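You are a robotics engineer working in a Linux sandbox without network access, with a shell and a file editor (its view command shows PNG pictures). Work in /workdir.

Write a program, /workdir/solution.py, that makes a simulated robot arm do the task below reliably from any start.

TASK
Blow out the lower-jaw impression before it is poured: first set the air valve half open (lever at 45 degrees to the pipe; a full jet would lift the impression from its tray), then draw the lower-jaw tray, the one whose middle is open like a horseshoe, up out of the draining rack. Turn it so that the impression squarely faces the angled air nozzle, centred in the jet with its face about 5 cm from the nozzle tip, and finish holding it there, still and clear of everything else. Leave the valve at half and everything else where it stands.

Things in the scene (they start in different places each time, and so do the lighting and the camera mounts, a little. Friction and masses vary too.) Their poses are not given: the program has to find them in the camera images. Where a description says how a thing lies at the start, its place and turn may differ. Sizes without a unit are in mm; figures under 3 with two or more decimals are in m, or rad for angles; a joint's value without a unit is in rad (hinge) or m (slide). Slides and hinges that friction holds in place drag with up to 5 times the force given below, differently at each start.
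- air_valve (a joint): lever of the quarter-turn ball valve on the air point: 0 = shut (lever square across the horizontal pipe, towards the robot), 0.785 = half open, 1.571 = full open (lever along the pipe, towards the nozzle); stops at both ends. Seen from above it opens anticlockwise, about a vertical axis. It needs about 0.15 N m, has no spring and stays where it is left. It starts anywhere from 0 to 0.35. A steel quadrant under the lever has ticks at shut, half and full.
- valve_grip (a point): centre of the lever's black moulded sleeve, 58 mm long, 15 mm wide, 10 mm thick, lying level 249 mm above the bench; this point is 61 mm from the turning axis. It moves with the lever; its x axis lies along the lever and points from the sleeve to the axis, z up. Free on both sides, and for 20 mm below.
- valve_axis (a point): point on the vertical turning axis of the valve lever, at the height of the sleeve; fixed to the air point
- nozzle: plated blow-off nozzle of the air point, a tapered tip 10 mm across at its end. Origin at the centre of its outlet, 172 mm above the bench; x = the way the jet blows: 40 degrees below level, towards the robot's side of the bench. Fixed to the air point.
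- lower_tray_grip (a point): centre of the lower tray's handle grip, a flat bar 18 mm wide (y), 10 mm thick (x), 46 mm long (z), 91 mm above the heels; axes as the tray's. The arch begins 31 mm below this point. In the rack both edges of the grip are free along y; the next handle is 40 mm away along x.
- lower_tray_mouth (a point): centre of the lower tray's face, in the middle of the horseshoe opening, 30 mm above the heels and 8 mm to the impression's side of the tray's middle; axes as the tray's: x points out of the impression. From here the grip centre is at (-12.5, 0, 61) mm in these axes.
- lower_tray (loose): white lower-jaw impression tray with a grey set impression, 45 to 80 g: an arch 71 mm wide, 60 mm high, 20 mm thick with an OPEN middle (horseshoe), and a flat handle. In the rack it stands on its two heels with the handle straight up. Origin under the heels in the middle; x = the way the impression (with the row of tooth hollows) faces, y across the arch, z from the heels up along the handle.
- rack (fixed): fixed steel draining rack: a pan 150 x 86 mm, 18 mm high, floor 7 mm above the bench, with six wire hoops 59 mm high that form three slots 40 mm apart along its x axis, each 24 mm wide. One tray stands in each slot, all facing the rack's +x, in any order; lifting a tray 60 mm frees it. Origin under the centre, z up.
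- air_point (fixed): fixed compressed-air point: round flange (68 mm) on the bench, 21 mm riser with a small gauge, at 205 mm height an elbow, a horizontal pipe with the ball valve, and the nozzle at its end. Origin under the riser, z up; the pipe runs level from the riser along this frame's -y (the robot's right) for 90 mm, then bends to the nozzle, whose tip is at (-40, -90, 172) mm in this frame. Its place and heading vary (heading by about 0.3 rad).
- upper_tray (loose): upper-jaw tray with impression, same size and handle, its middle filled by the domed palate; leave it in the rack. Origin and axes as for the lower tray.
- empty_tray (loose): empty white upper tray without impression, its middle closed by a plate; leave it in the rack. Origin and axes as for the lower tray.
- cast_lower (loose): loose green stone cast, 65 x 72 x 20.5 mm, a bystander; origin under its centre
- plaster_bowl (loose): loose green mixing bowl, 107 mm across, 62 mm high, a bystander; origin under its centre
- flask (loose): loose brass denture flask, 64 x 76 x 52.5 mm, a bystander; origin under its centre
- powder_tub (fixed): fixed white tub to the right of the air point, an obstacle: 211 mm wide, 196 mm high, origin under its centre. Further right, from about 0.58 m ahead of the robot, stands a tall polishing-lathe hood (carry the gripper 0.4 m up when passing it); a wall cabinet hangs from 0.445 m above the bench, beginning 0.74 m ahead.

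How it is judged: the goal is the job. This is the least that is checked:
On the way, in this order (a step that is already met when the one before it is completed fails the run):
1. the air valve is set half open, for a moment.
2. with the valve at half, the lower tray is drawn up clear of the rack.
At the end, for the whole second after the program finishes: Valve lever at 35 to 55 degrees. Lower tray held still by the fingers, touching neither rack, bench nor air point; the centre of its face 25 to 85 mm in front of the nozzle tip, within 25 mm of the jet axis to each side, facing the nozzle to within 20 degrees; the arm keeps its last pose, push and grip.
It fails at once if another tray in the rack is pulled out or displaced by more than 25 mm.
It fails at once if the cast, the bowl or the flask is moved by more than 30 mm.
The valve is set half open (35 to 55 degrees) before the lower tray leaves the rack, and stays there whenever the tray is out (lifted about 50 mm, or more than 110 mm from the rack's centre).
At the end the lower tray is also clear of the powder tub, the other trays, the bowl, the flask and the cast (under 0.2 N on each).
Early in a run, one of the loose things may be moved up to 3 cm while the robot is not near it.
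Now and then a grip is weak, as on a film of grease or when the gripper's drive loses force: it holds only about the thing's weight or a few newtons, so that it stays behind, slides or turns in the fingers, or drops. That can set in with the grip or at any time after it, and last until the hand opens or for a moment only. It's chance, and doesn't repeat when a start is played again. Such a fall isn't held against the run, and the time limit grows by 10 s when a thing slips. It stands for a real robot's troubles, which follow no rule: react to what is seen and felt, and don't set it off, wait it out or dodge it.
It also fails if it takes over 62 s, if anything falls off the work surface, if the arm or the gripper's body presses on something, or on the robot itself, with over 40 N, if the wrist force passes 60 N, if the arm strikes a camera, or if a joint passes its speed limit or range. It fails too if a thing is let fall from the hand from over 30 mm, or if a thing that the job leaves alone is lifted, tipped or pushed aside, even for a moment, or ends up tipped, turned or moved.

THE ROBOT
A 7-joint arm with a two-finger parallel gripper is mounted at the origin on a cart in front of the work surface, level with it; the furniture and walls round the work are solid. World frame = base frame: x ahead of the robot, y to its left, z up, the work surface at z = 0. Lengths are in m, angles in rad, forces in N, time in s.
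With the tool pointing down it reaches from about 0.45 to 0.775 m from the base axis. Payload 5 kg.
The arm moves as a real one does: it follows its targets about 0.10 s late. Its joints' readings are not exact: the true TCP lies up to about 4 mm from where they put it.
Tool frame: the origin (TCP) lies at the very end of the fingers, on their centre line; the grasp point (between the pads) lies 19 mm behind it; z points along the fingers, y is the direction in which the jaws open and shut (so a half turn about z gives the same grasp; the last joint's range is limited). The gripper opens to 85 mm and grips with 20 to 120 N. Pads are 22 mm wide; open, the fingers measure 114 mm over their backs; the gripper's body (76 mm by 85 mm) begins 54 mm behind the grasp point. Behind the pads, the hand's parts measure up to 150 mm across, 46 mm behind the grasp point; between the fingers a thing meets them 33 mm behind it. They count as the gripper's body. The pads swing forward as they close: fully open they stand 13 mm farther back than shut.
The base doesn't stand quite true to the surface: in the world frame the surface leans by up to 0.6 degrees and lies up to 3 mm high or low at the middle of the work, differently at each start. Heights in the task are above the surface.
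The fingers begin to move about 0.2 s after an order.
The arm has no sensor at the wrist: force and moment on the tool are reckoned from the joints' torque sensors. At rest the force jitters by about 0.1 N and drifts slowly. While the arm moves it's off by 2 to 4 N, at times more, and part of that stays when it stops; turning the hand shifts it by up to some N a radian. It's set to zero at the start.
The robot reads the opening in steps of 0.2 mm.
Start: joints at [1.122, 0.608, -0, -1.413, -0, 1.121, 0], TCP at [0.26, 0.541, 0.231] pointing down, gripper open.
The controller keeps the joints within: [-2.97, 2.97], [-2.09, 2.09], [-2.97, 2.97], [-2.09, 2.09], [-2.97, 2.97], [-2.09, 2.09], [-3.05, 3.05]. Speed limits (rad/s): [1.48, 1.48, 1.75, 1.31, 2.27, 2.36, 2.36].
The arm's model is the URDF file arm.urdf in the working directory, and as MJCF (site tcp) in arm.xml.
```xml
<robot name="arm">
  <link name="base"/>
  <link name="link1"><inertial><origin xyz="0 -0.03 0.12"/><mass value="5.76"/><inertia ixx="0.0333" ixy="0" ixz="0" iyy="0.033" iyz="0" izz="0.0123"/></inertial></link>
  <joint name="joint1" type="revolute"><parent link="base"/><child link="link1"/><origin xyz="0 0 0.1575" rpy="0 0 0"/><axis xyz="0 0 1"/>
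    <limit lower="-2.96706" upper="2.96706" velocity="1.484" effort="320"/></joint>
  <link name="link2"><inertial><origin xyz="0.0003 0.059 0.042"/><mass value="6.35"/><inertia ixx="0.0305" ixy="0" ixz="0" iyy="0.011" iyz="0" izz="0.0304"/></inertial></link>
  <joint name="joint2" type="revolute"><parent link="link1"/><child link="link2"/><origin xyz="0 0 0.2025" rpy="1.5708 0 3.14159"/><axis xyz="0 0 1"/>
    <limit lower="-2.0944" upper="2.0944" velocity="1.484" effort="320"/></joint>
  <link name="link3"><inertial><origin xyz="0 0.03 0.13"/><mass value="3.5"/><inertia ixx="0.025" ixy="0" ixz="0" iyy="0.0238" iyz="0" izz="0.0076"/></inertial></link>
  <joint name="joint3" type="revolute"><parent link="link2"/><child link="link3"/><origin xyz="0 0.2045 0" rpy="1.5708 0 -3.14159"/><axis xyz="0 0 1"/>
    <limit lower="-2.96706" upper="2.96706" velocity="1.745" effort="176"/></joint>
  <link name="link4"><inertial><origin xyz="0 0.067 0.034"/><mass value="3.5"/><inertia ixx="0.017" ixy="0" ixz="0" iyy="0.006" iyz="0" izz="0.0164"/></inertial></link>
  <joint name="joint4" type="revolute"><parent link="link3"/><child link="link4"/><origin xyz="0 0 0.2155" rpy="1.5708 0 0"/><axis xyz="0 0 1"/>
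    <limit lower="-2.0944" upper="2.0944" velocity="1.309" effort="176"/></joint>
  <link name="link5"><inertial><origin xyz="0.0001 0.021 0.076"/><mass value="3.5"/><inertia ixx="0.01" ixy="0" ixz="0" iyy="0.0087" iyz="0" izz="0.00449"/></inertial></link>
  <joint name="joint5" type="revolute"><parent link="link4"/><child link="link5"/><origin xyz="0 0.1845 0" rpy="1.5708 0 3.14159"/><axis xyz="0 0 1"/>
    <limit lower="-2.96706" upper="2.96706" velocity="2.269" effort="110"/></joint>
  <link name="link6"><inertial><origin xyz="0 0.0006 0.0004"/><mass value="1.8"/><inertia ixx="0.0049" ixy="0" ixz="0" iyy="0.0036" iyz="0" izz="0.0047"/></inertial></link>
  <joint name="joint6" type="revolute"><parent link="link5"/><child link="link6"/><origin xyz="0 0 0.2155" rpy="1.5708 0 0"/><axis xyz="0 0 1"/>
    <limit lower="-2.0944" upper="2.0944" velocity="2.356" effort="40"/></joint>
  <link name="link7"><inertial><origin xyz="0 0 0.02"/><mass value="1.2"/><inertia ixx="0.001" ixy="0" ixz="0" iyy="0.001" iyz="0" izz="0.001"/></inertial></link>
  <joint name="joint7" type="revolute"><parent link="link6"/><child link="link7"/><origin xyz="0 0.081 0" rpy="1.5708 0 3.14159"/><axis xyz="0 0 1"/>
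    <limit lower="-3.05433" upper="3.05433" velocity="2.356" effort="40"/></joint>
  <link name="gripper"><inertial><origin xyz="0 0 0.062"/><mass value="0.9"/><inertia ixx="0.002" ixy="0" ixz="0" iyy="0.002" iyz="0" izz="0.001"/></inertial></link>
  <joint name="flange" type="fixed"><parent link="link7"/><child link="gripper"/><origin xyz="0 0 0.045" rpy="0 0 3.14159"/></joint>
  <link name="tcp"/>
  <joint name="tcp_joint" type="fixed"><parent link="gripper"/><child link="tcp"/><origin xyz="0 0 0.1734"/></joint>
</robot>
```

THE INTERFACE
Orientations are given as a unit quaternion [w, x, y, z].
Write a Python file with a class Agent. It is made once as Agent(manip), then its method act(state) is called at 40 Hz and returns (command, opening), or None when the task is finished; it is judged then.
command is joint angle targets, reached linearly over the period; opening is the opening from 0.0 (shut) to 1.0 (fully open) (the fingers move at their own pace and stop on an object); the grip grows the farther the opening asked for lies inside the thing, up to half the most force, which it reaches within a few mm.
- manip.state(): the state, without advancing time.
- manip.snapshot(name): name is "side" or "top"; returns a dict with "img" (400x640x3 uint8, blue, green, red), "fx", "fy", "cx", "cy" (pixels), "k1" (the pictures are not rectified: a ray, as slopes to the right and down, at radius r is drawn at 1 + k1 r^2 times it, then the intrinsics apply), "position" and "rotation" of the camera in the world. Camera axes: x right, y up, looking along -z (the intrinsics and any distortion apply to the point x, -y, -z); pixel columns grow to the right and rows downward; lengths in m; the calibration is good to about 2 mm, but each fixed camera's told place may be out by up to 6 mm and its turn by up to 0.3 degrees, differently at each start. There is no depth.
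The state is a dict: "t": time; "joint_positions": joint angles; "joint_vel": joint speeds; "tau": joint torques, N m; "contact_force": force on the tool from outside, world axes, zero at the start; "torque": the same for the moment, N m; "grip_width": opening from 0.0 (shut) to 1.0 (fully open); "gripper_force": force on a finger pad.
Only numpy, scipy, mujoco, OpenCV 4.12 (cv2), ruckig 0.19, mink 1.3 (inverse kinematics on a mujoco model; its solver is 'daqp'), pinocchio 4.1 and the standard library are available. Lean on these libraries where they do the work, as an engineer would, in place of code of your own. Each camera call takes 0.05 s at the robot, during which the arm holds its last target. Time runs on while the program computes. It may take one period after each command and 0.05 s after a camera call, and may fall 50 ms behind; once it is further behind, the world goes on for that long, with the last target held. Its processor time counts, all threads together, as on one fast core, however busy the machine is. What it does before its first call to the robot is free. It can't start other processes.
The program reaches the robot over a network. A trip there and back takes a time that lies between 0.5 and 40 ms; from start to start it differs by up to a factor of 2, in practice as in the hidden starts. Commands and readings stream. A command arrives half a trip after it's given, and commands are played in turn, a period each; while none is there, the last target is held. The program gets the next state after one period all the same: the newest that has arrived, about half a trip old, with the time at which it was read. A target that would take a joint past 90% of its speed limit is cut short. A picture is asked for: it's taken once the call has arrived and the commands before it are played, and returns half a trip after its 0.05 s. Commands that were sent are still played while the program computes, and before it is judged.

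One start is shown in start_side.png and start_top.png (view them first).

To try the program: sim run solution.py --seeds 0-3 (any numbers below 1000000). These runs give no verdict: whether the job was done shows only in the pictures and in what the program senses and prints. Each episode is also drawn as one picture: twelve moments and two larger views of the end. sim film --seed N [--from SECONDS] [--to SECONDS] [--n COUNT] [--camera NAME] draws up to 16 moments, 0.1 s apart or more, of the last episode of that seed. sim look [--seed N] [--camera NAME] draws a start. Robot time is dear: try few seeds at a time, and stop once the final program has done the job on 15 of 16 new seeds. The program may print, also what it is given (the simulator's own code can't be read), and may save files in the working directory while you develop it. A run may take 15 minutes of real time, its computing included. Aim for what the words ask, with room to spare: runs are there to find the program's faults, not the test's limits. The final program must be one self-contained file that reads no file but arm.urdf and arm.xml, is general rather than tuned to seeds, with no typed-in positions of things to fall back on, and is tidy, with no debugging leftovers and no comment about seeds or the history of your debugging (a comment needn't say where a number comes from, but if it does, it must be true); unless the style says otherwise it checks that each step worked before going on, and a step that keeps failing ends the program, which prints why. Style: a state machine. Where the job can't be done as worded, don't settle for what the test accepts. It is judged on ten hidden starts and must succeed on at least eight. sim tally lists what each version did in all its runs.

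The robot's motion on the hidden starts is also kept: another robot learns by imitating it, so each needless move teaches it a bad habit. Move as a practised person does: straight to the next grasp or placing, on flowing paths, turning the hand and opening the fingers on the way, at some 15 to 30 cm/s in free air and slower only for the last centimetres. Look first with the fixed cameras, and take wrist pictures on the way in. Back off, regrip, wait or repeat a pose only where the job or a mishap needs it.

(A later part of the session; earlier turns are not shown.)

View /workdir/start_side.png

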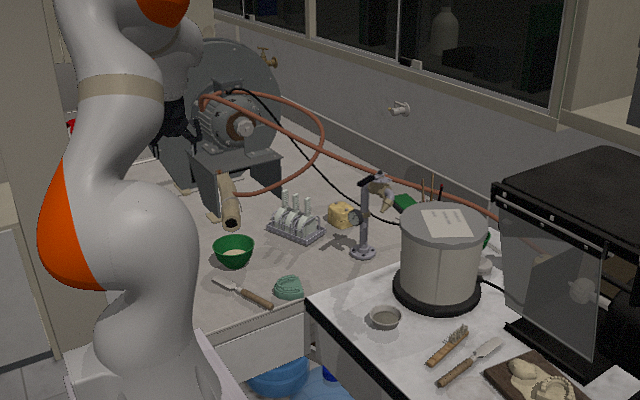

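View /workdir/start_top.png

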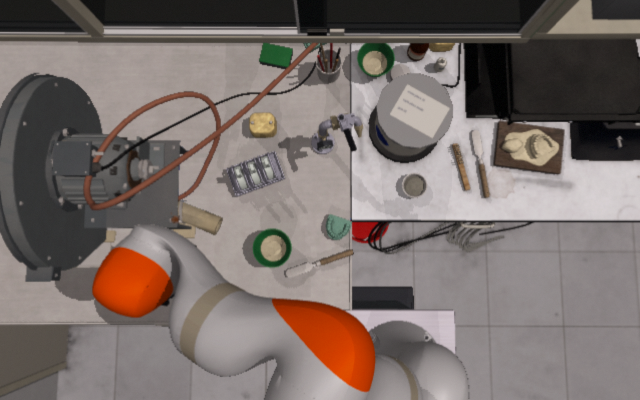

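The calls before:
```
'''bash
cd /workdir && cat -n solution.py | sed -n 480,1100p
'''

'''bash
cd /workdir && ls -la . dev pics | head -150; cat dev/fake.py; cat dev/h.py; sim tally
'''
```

```text
   480	    the worst view.
   481	    """
   482	    n = len(spreads)
   483	    prior = np.r_[model.q if expected is None else expected, np.broadcast_to(shifts, (len(views), 2)).ravel()]
   484	    stiffness = np.r_[spreads, [shift_spread] * (2 * len(views))] ** -2.0
   485	    for blur in blurs:
   486	        state = np.r_[model.q, np.ravel([view.shift for view in views])]
   487	        normal, right = np.diag(stiffness), stiffness * (prior - state)
   488	        for k, view in enumerate(views):
   489	            yield from view.trace(model)
   490	            use = view.cover > .05
   491	            if not use.any():
   492	                return 0
   493	            view.paint()
   494	            yield
   495	            smooth, error = blurred(view.likeness, blur), blurred(view.image - view.likeness, blur)[use]
   496	            gradient = np.stack([cv2.Sobel(smooth, -1, 1 - a, a, ksize=1, scale=.5)[use] for a in (0, 1)], -1)
   497	            flow = np.zeros((len(error), len(state), 2))
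   498	            flow[:, :n] = view.flow(model, use)
   499	            flow[:, n + 2 * k:n + 2 * k + 2] = np.eye(2)
   500	            weights = (1 + (error ** 2).mean(1) / 15 ** 2) ** -.25 / 20
   501	            jacobian = (-gradient @ flow.transpose(0, 2, 1) * weights[:, None, None]).reshape(-1, len(state))
   502	            normal += jacobian.T @ jacobian
   503	            right += jacobian.T @ (error * weights[:, None]).ravel()
   504	            yield
   505	        state += 1.4 * np.linalg.solve(normal, right)  # over-relaxed: the robust weights shorten the steps
   506	        model.q = state[:n]
   507	        for view, shift in zip(views, state[n:].reshape(-1, 2)):
   508	            view.shift = shift
   509	    return min(view.explained() for view in views)
   510	
   511	
   512	# ------------------------------------------------------------------------------------ finding things
   513	
   514	FIXED = 1e-5  # the spread of a joint or shift that a fit is to leave alone
   515	LEAST_QUALITY = .15
   516	
   517	
   518	def find_bars(picture, feature, height, size, rim, step, headings):
   519	    """The three best places in the arm's reach for a level rectangle that is richer in feature than its rim."""
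   520	    x, y = np.mgrid[.35:.75:step, -.1:.65:step]
   521	    places = np.dstack([x, y, np.full_like(x, height)])
   522	    plan = cv2.remap(feature, picture.project(places).astype(np.float32), None, cv2.INTER_LINEAR)
   523	    half = int((np.hypot(*size) / 2 + rim) / step) + 1
   524	    offsets = np.mgrid[-half:half + 1, -half:half + 1].transpose(1, 2, 0) * step
   525	    scores = []
   526	    for heading in headings:
   527	        outside = (np.abs(offsets @ turn('z', heading)[:2, :2]) - np.divide(size, 2)).max(-1)
   528	        inner = np.clip(.5 - outside / step, 0, 1)
   529	        outer = np.clip(.5 - (outside - rim) / step, 0, 1) - inner
   530	        scores.append(cv2.filter2D(plan, -1, inner / inner.sum() - outer / outer.sum()))
   531	        yield
   532	    best, best_heading = np.max(scores, axis=0), np.argmax(scores, axis=0)
   533	    found = []
   534	    for _ in range(3):
   535	        at = np.unravel_index(best.argmax(), best.shape)
   536	        found.append((places[at], headings[best_heading[at]]))
   537	        best[np.linalg.norm(places - places[at], axis=2) < size[0] / 2] = -np.inf
   538	    return found
   539	
   540	
   541	def find_air_point(side, top):
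   542	    """Starts from the lever's black sleeve. Returns the fit's quality, the joints and the two shifts."""
   543	    darkness = -np.log(top.image.max(2) + 15)
   544	    sleeves = yield from find_bars(top, darkness, VALVE_AXIS[2] * MM, (.058, .015), .008, .003,
   545	                                   np.radians(np.arange(-35, 90, 8)))
   546	    model, starts = Model(air_point_shape()), []
   547	    for (place, heading), lever in itertools.product(sleeves, (.08, .27)):
   548	        origin = place + turn('z', heading) @ (.061, 0, 0) - turn('z', heading - lever) @ VALVE_AXIS * MM
   549	        model.q = *origin[:2], heading - lever, lever
   550	        views = [View(picture, model.corners(), margin=3, samples=1) for picture in (side, top)]
   551	        score = (yield from views[0].register(model, 8)) + (yield from views[1].register(model, 2))
   552	        starts.append((score, model.q, views))
   553	    _, model.q, views = max(starts, key=lambda start: start[0])
   554	    views = [View(view.picture, model.corners(), view.shift) for view in views]
   555	    quality = yield from fit(model, views, (.05, .05, .5, .5), (1.5, 1.2, 1, .7, .6, .5))
   556	    return quality, model.q, np.array([view.shift for view in views])
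   557	
   558	
   559	def find_hand(picture, hand, opening):
   560	    """The fit's quality, and the picture's shift from where the joints' readings put the hand."""
   561	    model = Model(body(hand_shape(opening), hand))
   562	    rough = View(picture, model.corners(), margin=3, samples=1)
   563	    yield from rough.register(model, 7)
   564	    view = View(picture, model.corners(), rough.shift, margin=4)
   565	    quality = yield from fit(model, [view], (), (1, .7, .6), shift_spread=5)
   566	    return quality, view.shift
   567	
   568	
   569	def find_lever(side, air_point, shift, hand, opening):
   570	    """The lever's angle, seen between the open fingers; hand is the pose at which the picture shows the hand."""
   571	    model = Model(air_point_shape() + body(hand_shape(opening), hand), air_point)
   572	    sweep = [model.frame(1) @ pose(VALVE_AXIS * MM, turn('z', angle)) @ (-.09, 0, 0, 1) for angle in (0, .8, 1.57)]
   573	    view = View(side, np.array([model.frame(2)[:, 3], *sweep])[:, :3], shift, margin=7, samples=1)
   574	    errors = {}
   575	    for angle in np.arange(0, 1.3, .13):
   576	        model.q = *air_point[:3], angle
   577	        yield from view.trace(model)
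   578	        view.paint()
   579	        errors[angle] = np.abs(view.image - view.likeness).sum() + np.abs(view.background * (1 - view.cover[..., None]) < 25).sum() * 20
   580	    model.q = *air_point[:3], min(errors, key=errors.get)
   581	    view = View(side, np.array([model.frame(2)[:, 3], *sweep])[:, :3], shift, margin=7)
   582	    yield from fit(model, [view], (FIXED, FIXED, FIXED, .5), (.8, .6, .5), shift, FIXED)
   583	    return model.q[3]
   584	
   585	
   586	def find_lights(model, views, shadows):
   587	    """Give the views the three lights whose shadows best explain the shading of upturned surfaces."""
   588	    points, normals, shade, groups = [], [], [], []
   589	    for k, view in enumerate(views):
   590	        view.shadows = shadows
   591	        yield from view.trace(model)
   592	        rows, columns = view.cover.shape
   593	        index = np.arange(len(view.rays)).reshape(rows, view.samples, columns, view.samples)
   594	        blocks, index = view.material[index], index[:, 0, :, 0]
   595	        use = (blocks.min((1, 3)) == blocks.max((1, 3))) & view.near(10)
   596	        use &= (view.normals[index, 2] > .6) & (view.material[index] != MATERIAL['wire'])
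   597	        index, level = index[use], np.log(view.image[use].mean(1) + 1)
   598	        for material in np.unique(view.material[index]):
   599	            same = view.material[index] == material
   600	            level[same] = np.clip(level[same] - np.percentile(level[same], 80), -.8, .15)
   601	        points.append(view.own_points[:, index])
   602	        normals.append(view.own_normals[:, index])
   603	        shade.append(level)
   604	        groups.append(view.material[index] + k * len(MATERIAL))
   605	    points, normals, shade, groups = map(np.hstack, (points, normals, shade, groups))
   606	    known = np.c_[groups[:, None] == np.unique(groups), normals[2]].astype(np.float32)
   607	
   608	    def shadings(slopes):
   609	        rows = []
   610	        for slope in slopes:
   611	            rows.append(shadows.light(points, normals, slope))
   612	            yield
   613	        return np.array(rows)
   614	
   615	    def best(candidates):
   616	        basis = np.linalg.qr(known)[0]
   617	        novelty = np.einsum('ij,ij->i', candidates, candidates) - ((candidates @ basis) ** 2).sum(1)
   618	        return np.argmax(candidates @ (shade - basis @ (shade @ basis)) / np.sqrt(novelty.clip(0) + 1))
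   619	
   620	    coarse = yield from shadings(shadows.SLOPES)
   621	    lights = []
   622	    for _ in range(3):
   623	        x, y = shadows.SLOPES[best(coarse)]
   624	        slopes = [(x + i / 24, y + j / 24) for i in (-1, 0, 1) for j in (-1, 0, 1)]
   625	        fine = yield from shadings(slopes)
   626	        choice = best(fine)
   627	        lights.append(slopes[choice])
   628	        known = np.c_[known, fine[choice]]
   629	    for view in views:
   630	        view.lights = lights
   631	
   632	
   633	class Rack:
   634	    """The rack's place and the evidence for each order of its trays.
   635	
   636	    The trays are told apart by their backs, which face the side camera.
   637	    """
   638	    PLAY = (.2 * MM, .6 * MM) * 3
   639	
   640	    def __init__(self):
   641	        self.shadows = {order: Shadows(Model(rack_shape(order))) for order in [ALL_CLOSED, *ORDERS]}
   642	        for slope in Shadows.SLOPES:
   643	            self.shadows[ALL_CLOSED].heights(slope)
   644	        self.evidence = np.zeros(len(ORDERS))
   645	        self.q = self.shifts = self.lights = None
   646	        self.quality = 0
   647	
   648	    @property
   649	    def order(self):
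   650	        return ORDERS[self.evidence.argmax()]
   651	
   652	    @property
   653	    def lead(self):
   654	        """By how much the best order beats the best one that has the lower tray in another slot."""
   655	        slot = self.order.index('lower')
   656	        return self.evidence.max() - self.evidence[[order[slot] != 'lower' for order in ORDERS]].max()
   657	
   658	    def lower_tray(self):
   659	        slot = self.order.index('lower')
   660	        place = (SLOTS[slot] * MM + self.q[3 + 2 * slot], self.q[4 + 2 * slot], RACK_FLOOR * MM)
   661	        return pose((*self.q[:2], 0), turn('z', self.q[2])) @ pose(place)
   662	
   663	    def starts(self, pictures, shifts):
   664	        """Rough places of the rack, best first, from its wiry texture in the top picture."""
   665	        level = np.log(pictures[1].image.mean(2) + 10)
   666	        edges = np.hypot(cv2.Sobel(level, -1, 1, 0, ksize=1), cv2.Sobel(level, -1, 0, 1, ksize=1))
   667	        pans = yield from find_bars(pictures[1], blurred(edges.clip(.04, .14), 1), .018, (.155, .091), .015, .005,
   668	                                    np.radians(np.arange(0, 180, 4)))
   669	        model, starts, reach = Model(rack_shape(ALL_CLOSED)), [], 10
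   670	        offsets = np.mgrid[-32:33, -32:33].reshape(2, -1).T * MM
   671	        for place, heading in pans:
   672	            model.q = *place[:2], heading, *[0] * 6
   673	            scores = 0
   674	            for picture, shift in zip(pictures, shifts):
   675	                matches = yield from View(picture, model.corners(), shift, margin=3).match(model, reach)
   676	                scores += map_coordinates(matches, (offsets @ picture.pixels_per_metre(place)[:2]).T + reach, order=1)
   677	                yield
   678	            for _ in range(2):
   679	                offset = offsets[scores.argmax()]
   680	                starts.append((scores.max(), np.r_[place[:2] + offset, model.q[2:]]))
   681	                scores[np.linalg.norm(offsets - offset, axis=1) < 5 * MM] = 0
   682	        return [q for _, q in sorted(starts, key=lambda start: -start[0])]
   683	
   684	    def find(self, pictures, shifts):
   685	        """Fit the rack to a side and a top picture whose shifts are roughly known, and weigh the orders."""
   686	        model, fits = Model(rack_shape(ALL_CLOSED)), []
   687	        for model.q in (yield from self.starts(pictures, shifts))[:2]:
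   688	            views = [View(picture, model.corners(), shift, margin=7) for picture, shift in zip(pictures, shifts)]
   689	            yield from find_lights(model, views, self.shadows[ALL_CLOSED])
   690	            quality = yield from fit(model, views, (.05, .05, .5) + (FIXED,) * 6, (1.2, .8, .8), shifts, .05)
   691	            fits.append((quality, model.q, views))
   692	            if quality > .3:
   693	                break
   694	        _, model.q, views = max(fits, key=lambda entry: entry[0])
   695	        yield from find_lights(model, views, self.shadows[ALL_CLOSED])
   696	        self.q, self.lights = model.q, views[0].lights
   697	        views[0].paint()
   698	        self.evidence = yield from self.weigh_orders(views[0])
   699	        self.quality = yield from self.refine(views, (.05, .05, .5) + self.PLAY, (.7, .6, .5, .5), shifts, .3)
   700	        self.shifts = np.array([view.shift for view in views])
   701	        self.evidence = yield from self.weigh_orders(views[0])
   702	
   703	    def look_again(self, side):
   704	        """Follow the trays within their slots in a later side picture, and add its evidence."""
   705	        view = View(side, Model(rack_shape(self.order), self.q).corners(), self.shifts[0], margin=7)
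   706	        yield from self.refine([view], (FIXED,) * 3 + self.PLAY, (.6, .5), self.shifts[0], FIXED)
   707	        self.evidence = self.evidence + (yield from self.weigh_orders(view))
   708	
   709	    def refine(self, views, spreads, blurs, shifts, shift_spread):
   710	        model = Model(rack_shape(self.order), self.q)
   711	        for view in views:
   712	            view.shadows, view.lights = self.shadows[self.order], self.lights
   713	        quality = yield from fit(model, views, spreads, blurs, shifts, shift_spread)
   714	        self.q = model.q
   715	        return quality
   716	
   717	    def weigh_orders(self, whole):
   718	        """Log likelihood of each order, from a painted side view; a view that fits badly counts for less.
   719	
   720	        Only slivers of the two rear trays show. Edges are uncertain, and so are the shadows wherever
   721	        light may fall directly; such pixels get a wider tolerance.
   722	        """
   723	        axes = turn('z', self.q[2])
   724	        middles = np.array(list(itertools.product((-.05, .03), (-.022, .022), (.007, .052))))
   725	        view = View(whole.picture, middles @ axes.T + (*self.q[:2], 0), whole.shift, margin=3, samples=3)
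   726	        view.lights = self.lights
   727	        directions = unit(np.array([UP] + [(*slope, 1) for slope in self.lights])) @ axes.T
   728	        likenesses, costs = [], []
   729	        for order in ORDERS:
   730	            view.shadows = self.shadows[order]
   731	            yield from view.trace(Model(rack_shape(order), self.q))
   732	            likeness = np.einsum('hwml,mlc->hwc', view.layers(range(len(MATERIAL))), whole.colours)
< truncated lines 254-310 >
... pose."""
   790	        self.configuration.update(q)
   791	        self.tool.set_target(mink.SE3.from_matrix(hand))
   792	        speeds = mink.solve_ik(self.configuration, [self.tool, self.elbow], PERIOD, 'daqp', 1e-6, limits=self.limits)
   793	        return q + speeds * PERIOD
   794	
   795	    @staticmethod
   796	    def reaches(hand):
   797	        """Whether the wrist is at a distance from the shoulder that leaves the elbow some room."""
   798	        return .44 < np.linalg.norm((hand @ (0, 0, -.2994, 1))[:3] - (0, 0, .36)) < .8
   799	
   800	
   801	class Path:
   802	    """The hand's target: straight legs at set speeds, smoothed so that it flows from one into the next."""
   803	    TURN_RATE = 1.15
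   804	    WINDOW = np.hanning(19)[1:-1]
   805	
   806	    def __init__(self, hand):
   807	        self.halt(hand)
   808	
   809	    def halt(self, hand):
   810	        self.legs = deque()
   811	        self.trail = np.tile(self.flat(hand), (len(self.WINDOW), 1))
   812	
   813	    @staticmethod
   814	    def flat(hand):
   815	        return np.r_[hand[:3, 3], Rotation.from_matrix(hand[:3, :3]).as_quat()]
   816	
   817	    def go(self, *legs):
   818	        """Replace the remaining legs with these: (pose, speed) each."""
   819	        self.legs = deque((self.flat(hand), speed) for hand, speed in legs)
   820	
   821	    def nudge(self, offset):
   822	        self.trail[:, :3] += offset
   823	        for end, _ in self.legs:
   824	            end[:3] += offset
   825	
   826	    @property
   827	    def still(self):
   828	        return not self.legs and np.ptp(self.trail, axis=0).max() < 1e-9
   829	
   830	    @property
   831	    def hand(self):
   832	        mean = self.WINDOW @ self.trail / self.WINDOW.sum()
   833	        return pose(mean[:3], Rotation.from_quat(mean[3:]).as_matrix())
   834	
   835	    def advance(self):
   836	        here, left = self.trail[-1].copy(), PERIOD
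   837	        while self.legs and left > 0:
   838	            end, speed = self.legs[0]
   839	            end[3:] *= np.copysign(1, end[3:] @ here[3:])
   840	            angle = 2 * np.arccos(min(end[3:] @ here[3:], 1))
   841	            duration = max(np.linalg.norm(end[:3] - here[:3]) / speed, angle / self.TURN_RATE)
   842	            if duration <= left:
   843	                here = self.legs.popleft()[0]
   844	            else:
   845	                here += (end - here) * left / duration
   846	                here[3:] = unit(here[3:])
   847	            left -= duration
   848	        self.trail = np.vstack([self.trail[1:], here])
   849	
   850	
   851	def between(start, end, share):
   852	    """The pose that lies the given share of the way from start to end."""
   853	    swing = Rotation.from_matrix(end[:3, :3] @ start[:3, :3].T) ** share
   854	    return pose(start[:3, 3] + share * (end[:3, 3] - start[:3, 3]), swing.as_matrix() @ start[:3, :3])
   855	
   856	
   857	# ------------------------------------------------------------------------------------ the job
   858	
   859	FAST, BRISK, SLOW = .28, .18, .1
   860	POINTING_DOWN = np.diag([1.0, -1.0, -1.0])
   861	FULL_OPENING, CLEAR_OPENING = 85, 48  # finger openings and widths, in mm
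   862	LEVER_WIDTH, HANDLE_WIDTH = 15, 18
   863	HALF_OPEN = np.pi / 4
   864	STAND_OFF = .05
   865	
   866	
   867	def lever_grasp(air_point, angle):
   868	    """The hand on the sleeve; it leans back a little, which keeps the wrist clear of the wall cabinet."""
   869	    return air_point @ pose(VALVE_AXIS * MM, turn('z', angle)) @ pose((-.066, 0, -.014), turn('y', -.14) @ POINTING_DOWN)
   870	
   871	
   872	def handle_grasp(lean=0):
   873	    """The hand on the handle, in the tray's frame."""
   874	    return pose(TRAY_GRIP * MM, turn('y', lean)) @ pose((0, 0, -.016), POINTING_DOWN)
   875	
   876	
   877	def in_jet(air_point, roll):
   878	    """The tray squarely facing the nozzle, its handle rolled from upright towards the robot's left."""
   879	    facing = turn('y', -JET_SLOPE) @ turn('x', -roll)
   880	    return air_point @ pose(NOZZLE_TIP * MM + STAND_OFF * JET, facing) @ pose(-TRAY_MOUTH * MM)
   881	
   882	
   883	class Failure(Exception):
   884	    """A step has failed too often, or cannot be done."""
   885	
   886	
   887	class Agent:
   888	    """A state machine. Each state is a generator that yields once a period and returns the next state."""
   889	    TRIES = 4
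   890	    THINKING_TIME = .012  # per period, for the computations that run while the arm moves
   891	
   892	    def __init__(self, manip):
   893	        self.manip = manip
   894	        self.arm, self.rack = Arm(), Rack()
   895	        self.jobs = deque()
   896	        self.setbacks = Counter()
   897	        self.hand_shift = None  # of the side picture, once the hand has been seen in it
   898	        self.state = manip.state()
   899	        self.q = np.array(self.state['joint_positions'])
   900	        self.home = self.arm.hand(self.q)
   901	        self.path = Path(self.home)
   902	        self.opening = FULL_OPENING
   903	        self.machine = self.run()
   904	
   905	    def act(self, state):
   906	        began = time.process_time()
   907	        self.state = state
   908	        if next(self.machine, 'finished') == 'finished':
   909	            return None
   910	        self.path.advance()
   911	        self.q = self.arm.step(self.q, self.path.hand)
   912	        while self.jobs and time.process_time() - began < self.THINKING_TIME:
   913	            if next(self.jobs[0], 'finished') == 'finished':
   914	                self.jobs.popleft()
   915	        return self.q, self.opening / FULL_OPENING
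   916	
   917	    def run(self):
   918	        state = self.look
   919	        try:
   920	            while state:
   921	                state = yield from state()
   922	            print('Done: the valve is half open and the lower tray is held in the jet.')
   923	        except Failure as failure:
   924	            print(f'Stopped: {failure}.')
   925	
   926	    def setback(self, reason, state):
   927	        """Go on with the given state, unless this has gone wrong too often."""
   928	        self.setbacks[reason] += 1
   929	        if self.setbacks[reason] >= self.TRIES:
   930	            raise Failure(f'{reason}, {self.TRIES} times')
   931	        print(f'At {self.state["t"]:.1f} s: {reason}.')
   932	        return state
   933	
   934	    # ---- senses
   935	
   936	    @property
   937	    def width(self):
   938	        return self.state['grip_width'] * FULL_OPENING
   939	
   940	    @property
   941	    def force(self):
   942	        return np.array(self.state['contact_force'])
   943	
   944	    @property
   945	    def hand(self):
   946	        return self.arm.hand(self.state['joint_positions'])
   947	
   948	    def picture(self, camera, shots=1):
   949	        picture = Picture(camera, [self.manip.snapshot(camera) for _ in range(shots)])
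   950	        self.state = self.manip.state()
   951	        return picture
   952	
   953	    def for_the_arm(self, frame, shifts):
   954	        """Correct a pose that was fitted with the given shifts for the cameras' and the arm's errors.
   955	
   956	        The hand's own shift in the side picture tells most; along that camera's line of sight the top
   957	        picture and the height of the bench decide.
   958	        """
   959	        side, top = (picture.pixels_per_metre(frame[:3, 3]).T for picture in self.first_pictures)
   960	        known, spread = (0, (1.7, 1.7)) if self.hand_shift is None else (self.hand_shift, (.3, .6))
   961	        spreads = np.r_[spread, 1.7, 1.7, 2.5 * MM]
   962	        seen = np.r_[shifts[0] - known, shifts[1], 0]
   963	        return moved(frame, np.linalg.lstsq(np.vstack([side, top, UP]) / spreads[:, None], seen / spreads)[0])
   964	
   965	    @property
   966	    def air_point(self):
   967	        return self.for_the_arm(pose((*self.air_joints[:2], 0), turn('z', self.air_joints[2])), self.air_shifts)
   968	
   969	    def holds(self, width):
   970	        return abs(self.width - width + .7) < 2.5
   971	
   972	    # ---- pieces of motion
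   973	
   974	    def wait(self, done, limit=10):
   975	        """Let periods pass until done() or the time limit; returns whether it was done."""
   976	        for _ in range(round(limit / PERIOD)):
   977	            if done():
   978	                return True
   979	            yield
   980	        return False
   981	
   982	    def move(self, *legs):
   983	        """Returns as the last leg's end is near, with the hand still slowing down."""
   984	        self.path.go(*legs)
   985	        yield from self.wait(lambda: not self.path.legs)
   986	
   987	    def settle(self):
   988	        yield from self.wait(lambda: self.path.still and np.abs(self.state['joint_vel']).max() < .01, 1.5)
   989	
   990	    def comply(self, axes, resting_force, threshold):
   991	        """Give way to the force along the given axes (rows); returns what is left of it above the threshold."""
   992	        force = axes @ (self.force - resting_force)
   993	        excess = force - force.clip(-threshold, threshold)
   994	        self.path.nudge(excess @ axes * .6 * MM * PERIOD)
   995	        return np.linalg.norm(excess)
   996	
   997	    def close_fingers(self, opening, axes, threshold):
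   998	        """Close on a thing while the hand comes to rest, giving way until the force on it has eased."""
   999	        yield from self.wait(lambda: np.ptp(self.path.trail[:, :3], axis=0).max() < .015)
  1000	        self.opening, before = opening, self.width
  1001	        yield from self.wait(lambda: self.width < before - 8, .6)
  1002	        self.resting_force, widths = self.force, deque([np.inf], 3)
  1003	
  1004	        def gripped():
  1005	            widths.append(self.width)
  1006	            return self.comply(axes, self.resting_force, threshold) < 2 and np.ptp(widths) < .3
  1007	        yield from self.wait(gripped, 1.5)
  1008	
  1009	    def open_fingers(self):
  1010	        self.opening = CLEAR_OPENING
  1011	        yield from self.wait(lambda: self.width > CLEAR_OPENING - 1.5, 1.5)
  1012	
  1013	    # ---- states
  1014	
  1015	    def look(self):
  1016	        yield
  1017	        self.first_pictures = self.picture('side', 2), self.picture('top')
  1018	        quality, self.air_joints, self.air_shifts = finish(find_air_point(*self.first_pictures))
  1019	        if quality < LEAST_QUALITY or not -.15 < self.air_joints[3] < 1.7:
  1020	            return self.setback('the air point was not found', self.look)
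  1021	        self.lever = self.air_joints[3]
  1022	        self.jobs.append(self.rack.find(self.first_pictures, self.air_shifts))
  1023	        return self.reach_lever
  1024	
  1025	    def reach_lever(self):
  1026	        # Aiming a little to the open side keeps the closing fingers from jamming the lever against its stop.
  1027	        self.lever = max(self.lever, .09)
  1028	        grasp = lever_grasp(self.air_point, self.lever)
  1029	        self.opening = CLEAR_OPENING
  1030	        if np.linalg.norm(self.hand[:3, 3] - grasp[:3, 3]) > .015:
  1031	            yield from self.move((grasp @ pose((-.025, 0, -.05)), FAST), (grasp, SLOW))
  1032	        else:
  1033	            yield from self.move((grasp, SLOW))
  1034	        return self.grip_lever
  1035	
  1036	    def grip_lever(self):
  1037	        yield from self.close_fingers(LEVER_WIDTH - 1.5, self.path.hand[:3, 1:2].T, 15)
  1038	        if not self.holds(LEVER_WIDTH):
  1039	            return self.setback('the fingers did not close on the lever', self.check_lever)
  1040	        side = self.picture('side', 2)
  1041	        quality, shift = finish(find_hand(side, self.hand, self.width))
  1042	        if quality > LEAST_QUALITY:
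  1043	            self.hand_shift = shift
  1044	        self.jobs.append(self.rack.look_again(side))
  1045	        return self.turn_lever
  1046	
  1047	    def turn_lever(self):
  1048	        air_point = self.air_point
  1049	        arc = [lever_grasp(air_point, angle) for angle in np.linspace(self.lever, HALF_OPEN, 7)]
  1050	        # The turn starts where the hand is, and takes up the corrected place of the valve on the way.
  1051	        error = self.path.hand[:3, 3] - arc[0][:3, 3]
  1052	        along_lever = unit(arc[-1][:3, 0] * (1, 1, 0))
  1053	        kept = np.outer(along_lever, along_lever) + np.outer(UP, UP)
  1054	        self.path.go(*[(moved(hand, error + k / 6 * (kept @ error - error)), SLOW) for k, hand in enumerate(arc)])
  1055	
  1056	        def turned():
  1057	            self.comply(self.path.hand[:3, :1].T, self.resting_force, 6)
  1058	            return not self.path.legs
  1059	        yield from self.wait(turned)
  1060	        yield from self.wait(lambda: np.ptp(self.path.trail[:, :3], axis=0).max() < 2 * MM)
  1061	        return self.check_lever
  1062	
  1063	    def check_lever(self):
  1064	        yield from self.open_fingers()
  1065	        side = self.picture('side')
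  1066	        seen_hand = moved(self.hand, self.air_point_offset())
  1067	        self.lever = finish(find_lever(side, self.air_joints, self.air_shifts[0], seen_hand, self.width))
  1068	        if abs(self.lever - HALF_OPEN) > np.radians(5):
  1069	            return self.setback('the lever is not at half', self.reach_lever)
  1070	        return self.reach_rack
  1071	
  1072	    def air_point_offset(self):
  1073	        return np.r_[self.air_joints[:2], 0] - self.air_point[:3, 3]
  1074	
  1075	    def reach_rack(self):
  1076	        clear = self.path.hand @ pose((-.015, 0, -.045))
  1077	        self.path.go((clear, BRISK))
  1078	        yield from self.wait(lambda: self.rack.shifts is not None)
  1079	        if self.rack.quality < LEAST_QUALITY:
  1080	            raise Failure('the rack was not found')
  1081	
  1082	        def grasp():
  1083	            return self.for_the_arm(self.rack.lower_tray(), self.rack.shifts) @ handle_grasp()
  1084	        above = between(clear, grasp(), .85)
  1085	        above[2, 3] = clear[2, 3] - .01
  1086	        yield from self.move(*[(clear, BRISK)] * len(self.path.legs), (above, FAST))
  1087	        yield from self.wait(lambda: not self.jobs)
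  1088	        self.grasp = grasp()
  1089	        return self.reach_handle
  1090	
  1091	    def reach_handle(self):
  1092	        yield from self.move((self.grasp @ pose((0, 0, -.06)), FAST), (self.grasp @ pose((0, 0, -.025)), BRISK),
  1093	                             (self.grasp, SLOW))
  1094	        return self.grip_handle
  1095	
  1096	    def grip_handle(self):
  1097	        yield from self.close_fingers(HANDLE_WIDTH - 9, np.eye(3)[:2], 3)
  1098	        if not self.holds(HANDLE_WIDTH):
  1099	            return self.setback('the fingers did not close on the handle', self.find_tray)
  1100	        self.in_hand = np.linalg.inv(handle_grasp())
```

```text
.:
total 872
drwxr-xr-x  5 agent agent   4096 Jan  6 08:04 .
drwxr-xr-x 23 root  root    4096 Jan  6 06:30 ..
-rw-r--r--  1 agent agent   3293 Jan  1  1970 arm.urdf
-rw-r--r--  1 agent agent   2247 Jan  1  1970 arm.xml
drwxr-xr-x  3 agent agent   4096 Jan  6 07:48 data
drwxr-xr-x  3 agent agent   4096 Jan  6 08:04 dev
drwxr-xr-x  2 agent agent   4096 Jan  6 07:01 pics
-rw-r--r--  1 agent agent  54797 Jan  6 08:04 solution.py
-rw-r--r--  1 agent agent 469840 Jan  1  1970 start_side.png
-rw-r--r--  1 agent agent 332859 Jan  1  1970 start_top.png

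dev:
total 288996
drwxr-xr-x 3 agent agent      4096 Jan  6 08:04 .
drwxr-xr-x 5 agent agent      4096 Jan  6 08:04 ..
-rw-r--r-- 1 agent agent      2628 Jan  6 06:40 air.pkl
-rw-r--r-- 1 agent agent       411 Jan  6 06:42 ap.pkl
-rw-r--r-- 1 agent agent      3030 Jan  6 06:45 closeup.py
-rw-r--r-- 1 agent agent      1019 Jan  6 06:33 common.py
-rw-r--r-- 1 agent agent       895 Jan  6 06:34 crops.py
-rw-r--r-- 1 agent agent      4158 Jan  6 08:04 fake.py
-rw-r--r-- 1 agent agent  53618611 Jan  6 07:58 fits.pkl
-rw-r--r-- 1 agent agent     44868 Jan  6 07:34 fits_old.pkl
-rw-r--r-- 1 agent agent       499 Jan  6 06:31 grab.py
-rw-r--r-- 1 agent agent      1133 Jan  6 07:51 h.py
-rw-r--r-- 1 agent agent 232235214 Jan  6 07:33 hyp.pkl
-rw-r--r-- 1 agent agent   9737462 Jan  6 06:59 lm.pkl
-rw-r--r-- 1 agent agent      3414 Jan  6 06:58 lookpose.py
-rw-r--r-- 1 agent agent       162 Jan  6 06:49 looks.sh
-rw-r--r-- 1 agent agent      2339 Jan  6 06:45 mot.py
-rw-r--r-- 1 agent agent     33001 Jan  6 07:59 part_vision.py
drwxr-xr-x 2 agent agent      4096 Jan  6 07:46 pics
-rw-r--r-- 1 agent agent      3460 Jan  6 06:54 rack.pkl
-rw-r--r-- 1 agent agent     28854 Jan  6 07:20 rack2.pkl
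-rw-r--r-- 1 agent agent      2303 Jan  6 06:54 rackm.py
-rw-r--r-- 1 agent agent       283 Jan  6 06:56 rp.pkl
-rw-r--r-- 1 agent agent       339 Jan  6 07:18 rp2.pkl
-rw-r--r-- 1 agent agent       374 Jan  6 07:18 rp3.pkl
-rw-r--r-- 1 agent agent      2361 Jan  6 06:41 shape.py
-rw-r--r-- 1 agent agent      2081 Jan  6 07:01 shape2.py
-rw-r--r-- 1 agent agent      1004 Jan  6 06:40 t1.py
-rw-r--r-- 1 agent agent       565 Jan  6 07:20 t10.py
-rw-r--r-- 1 agent agent       347 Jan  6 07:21 t11.py
-rw-r--r-- 1 agent agent       852 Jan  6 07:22 t12.py
-rw-r--r-- 1 agent agent      1064 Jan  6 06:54 t2.py
-rw-r--r-- 1 agent agent      1150 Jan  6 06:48 t3.py
-rw-r--r-- 1 agent agent       841 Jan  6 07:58 t4.py
-rw-r--r-- 1 agent agent       994 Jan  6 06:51 t5.py
-rw-r--r-- 1 agent agent       720 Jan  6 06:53 t6.py
-rw-r--r-- 1 agent agent       465 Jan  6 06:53 t7.py
-rw-r--r-- 1 agent agent       986 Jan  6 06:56 t8.py
-rw-r--r-- 1 agent agent       769 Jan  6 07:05 t9.py
-rw-r--r-- 1 agent agent       394 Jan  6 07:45 tp_new.pkl
-rw-r--r-- 1 agent agent       946 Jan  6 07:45 u1.py
-rw-r--r-- 1 agent agent      1421 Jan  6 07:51 u10.py
-rw-r--r-- 1 agent agent       471 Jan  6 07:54 u11.py
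-rw-r--r-- 1 agent agent      1642 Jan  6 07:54 u12.py
-rw-r--r-- 1 agent agent       638 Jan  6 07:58 u13.py
-rw-r--r-- 1 agent agent       861 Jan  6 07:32 u2.py
-rw-r--r-- 1 agent agent      1169 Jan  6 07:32 u3.py
-rw-r--r-- 1 agent agent      1185 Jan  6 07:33 u4.py
-rw-r--r-- 1 agent agent       552 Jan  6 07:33 u5.py
-rw-r--r-- 1 agent agent      2332 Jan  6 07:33 u6.py
-rw-r--r-- 1 agent agent       981 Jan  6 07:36 u7.py
-rw-r--r-- 1 agent agent      2166 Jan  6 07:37 u8.py
-rw-r--r-- 1 agent agent       652 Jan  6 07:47 u9.py
-rw-r--r-- 1 agent agent      9114 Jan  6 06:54 vis.py
-rw-r--r-- 1 agent agent      7022 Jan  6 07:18 vis2.py

pics:
total 2468
drwxr-xr-x 2 agent agent   4096 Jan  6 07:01 .
drwxr-xr-x 5 agent agent   4096 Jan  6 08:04 ..
-rw-r--r-- 1 agent agent 935663 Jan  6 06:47 film_14_3.png
-rw-r--r-- 1 agent agent 468675 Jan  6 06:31 look_1.png
-rw-r--r-- 1 agent agent 472166 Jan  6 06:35 look_3.png
-rw-r--r-- 1 agent agent 341007 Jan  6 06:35 look_4.png
-rw-r--r-- 1 agent agent 289338 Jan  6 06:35 part_0_2.png
# Kinematic stand-in for the robot: checks paths for clearance and joint speed over the fitted layouts.
import os,sys,pickle
os.environ['OMP_NUM_THREADS']='1'; os.chdir('/workdir'); sys.path.insert(0,'/workdir')
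import numpy as np, mujoco, solution as S
from multiprocessing import Pool
np.set_printoptions(precision=2,suppress=True,linewidth=200)
F=pickle.load(open('dev/fits.pkl','rb')); Q0=np.array([1.122,.608,0,-1.413,0,1.121,0])
def gen(v):
    return v
    yield
class Manip:
    def __init__(s,i): s.d=pickle.load(open(f'data/s{i}.pkl','rb')); s.q=Q0.copy(); s.w=85.; s.t=0; s.v=Q0*0; s.ops=[1.]*8
    def state(s): return dict(t=s.t,joint_positions=s.q.copy(),joint_vel=s.v,contact_force=np.zeros(3),grip_width=s.w/85,gripper_force=60.)
    def snapshot(s,n): return s.d[n][0]
    def step(s,q,op):
        s.v=(q-s.q)*.2/.025; s.q=s.q+s.v*.025; s.t+=.025; s.ops.append(op); tgt=s.ops.pop(0)*85; tgt=max(tgt,14.4 if tgt>12 else 17.2); s.w+=np.clip(tgt-s.w,-3.7,3.7)
class Rack(S.Rack):
    def __init__(s): s.evidence=None; s.shifts=None
    def find(s,p,sh): s.q=s.f['rack']; s.shifts=np.zeros((2,2)); s.quality=1; s.evidence=np.array([o.index('lower')==s.slot for o in S.ORDERS])*1.; yield
    def look_again(s,p): yield
S.Rack=Rack; S.print=lambda *a:None
def gap(m,A,B):
    return min(mujoco.mj_geomDistance(m.m,m.d,a,b,.06,None) for a in A for b in B if np.linalg.norm(m.d.geom_xpos[a]-m.d.geom_xpos[b])-m.m.geom_rbound[a]-m.m.geom_rbound[b]<.06 or (a,b)==(A[0],B[0]))
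TRAY=S.box('white',(0,0,18),(20,71,36))+S.rod('white',(-10,0,27),(10,0,27),33)+S.box('white',(-4.5,0,87),(10,18,54))
WRIST=S.rod('steel',(0,0,-240),(0,0,-175),52)+S.rod('steel',(0,0,-300),(0,0,-299),75,'capsule')
def scene(f,slot,hand,w,tray,lever):
    q=f['rack']; R=S.pose((*q[:2],0),S.turn('z',q[2]))
    rack=S.box('steel',(0,0,9),(150,86,18))+''.join(S.box('steel',(x,0,33),(32,78,66))+S.box('white',(x-4.5,0,90),(10,18,62)) for k,x in enumerate(S.SLOTS) if k!=slot)
    fixed=S.rod('steel',(660,-20,0),(660,-20,196),105)+S.box('steel',(940,200,745),(400,1000,600))+S.box('steel',(500,200,-10),(600,900,20))
    m=S.Model(S.air_point_shape()+S.body(rack,R)+S.body(fixed)+S.body(S.hand_shape(w)+WRIST+(S.body(TRAY,tray) if tray is not None else ''),hand),(*f['air'][:3],lever))
    b=m.m.geom_bodyid; mov=np.nonzero(b>=5)[0]
    return [gap(m,mov,np.nonzero(b==k)[0]) for k in (1,2,3,4)]
def go(a):
    i,slot=a; f=F[i]; man=Manip(i); Rack.f=f; Rack.slot=slot; cur=['']
    S.find_air_point=lambda *a:gen((1,f['air'],np.zeros((2,2)))); S.find_hand=lambda *a:gen((1,np.zeros(2))); S.find_lever=lambda *a:gen(.785)
    S.find_held_tray=lambda p,e,h,o,t:gen((1,t))
    class A(S.Agent):
        def run(s):
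            st=s.look
            while st: cur[0]=st.__name__; st=yield from st()
    ag=A(man); out={}; q=Q0; k=0
    while (c:=ag.act(man.state())):
        sp=np.abs(c[0]-q)/.025/S.Arm.SPEEDS; q=c[0]; man.step(*c); k+=1; o=out.setdefault(cur[0],dict(t=0,sp=0,gap=np.ones(4),err=0,lim=9))
        o['t']+=.025; o['sp']=max(o['sp'],sp.max()); o['err']=max(o['err'],np.linalg.norm(ag.arm.hand(q)[:3,3]-ag.path.hand[:3,3])); o['lim']=min(o['lim'],([2.97,2.09]*3+[3.05]-abs(q)).min())
        if k%3==0:
            held=cur[0] in('draw_tray','present_tray','check_tray')
            o['gap']=np.minimum(o['gap'],scene(f,slot,ag.arm.hand(man.q),man.w,ag.in_hand if held else None,f['air'][3] if cur[0] in('reach_lever','grip_lever') else .785))
    return out
if __name__=='__main__':
    A=np.array([f['air'] for f in F]); Rk=np.array([f['rack'][:3] for f in F]); key=np.c_[A,A[:,0]+A[:,1],A[:,0]-A[:,1],np.linalg.norm(A[:,:2]-Rk[:,:2],axis=1),A[:,0]-Rk[:,0],A[:,0]-.1*A[:,2],Rk[:,2]-A[:,2]]
    ids=sorted(set(np.argsort(key,0)[[0,1,-2,-1]].ravel())); jobs=[(i,s) for i in ids for s in(0,2)]; R=Pool(4).map(go,jobs,1)
    print(len(jobs),'gaps: air point, lever, rack, fixed')
    for n in R[0]:
        G=np.array([r[n]['gap'] for r in R])*1e3; g=lambda k:np.array([r[n][k] for r in R])
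        print(f"{n:14s} t {g('t').mean():.2f} speed {g('sp').max():.2f} err {g('err').max()*1e3:.1f} lim {g('lim').min():.2f}",G.min(0).round(),[jobs[k] for k in G.argmin(0)])
import sys,os,pickle,time,glob
os.environ['OMP_NUM_THREADS']='1'; os.environ['OPENBLAS_NUM_THREADS']='1'
import numpy as np, cv2
sys.path.insert(0,'/workdir/dev')
import part_vision as S
from vis import tile
from multiprocessing import Pool
np.set_printoptions(precision=3,suppress=True,linewidth=220)
if os.path.exists('/workdir/dev/tp.pkl'): S.TP.update(pickle.load(open('/workdir/dev/tp.pkl','rb')))
def run(g,T=None):
    try:
        while True:
            t=time.process_time(); next(g)
            if T is not None: T.append(time.process_time()-t)
    except StopIteration as e: return e.value
def pics(i):
    d=pickle.load(open(f'/workdir/data/s{i}.pkl','rb')); return S.Picture(d['side']),S.Picture(d['top'])
def show(views,f=5):
    return [np.clip(cv2.resize(np.hstack([v.image,v.likeness]).astype(np.float32)*250/np.percentile(v.image,99),None,fx=f,fy=f,interpolation=cv2.INTER_CUBIC),0,255).astype(np.uint8) for v in views]
_sh=[]
def shadows():
    if not _sh: _sh.append({o:S.Shadows(S.Model(S.rack_shape(o))) for o in S.ORDERS+[S.CLOSED]}); [_sh[0][S.CLOSED].heights(x) for x in S.Shadows.SLOPES]
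    return _sh[0]
version 1, dev/grab.py: 13 runs, on seeds 0-12; peak wrist force 0 N, highest fall 0 mm, largest shift of a thing to be left alone 0 mm
version 2, dev/closeup.py: 1 runs, on seeds 3; peak wrist force 26 N, highest fall 0 mm, largest shift of a thing to be left alone 0 mm
The program as it stands hasn't run.
```

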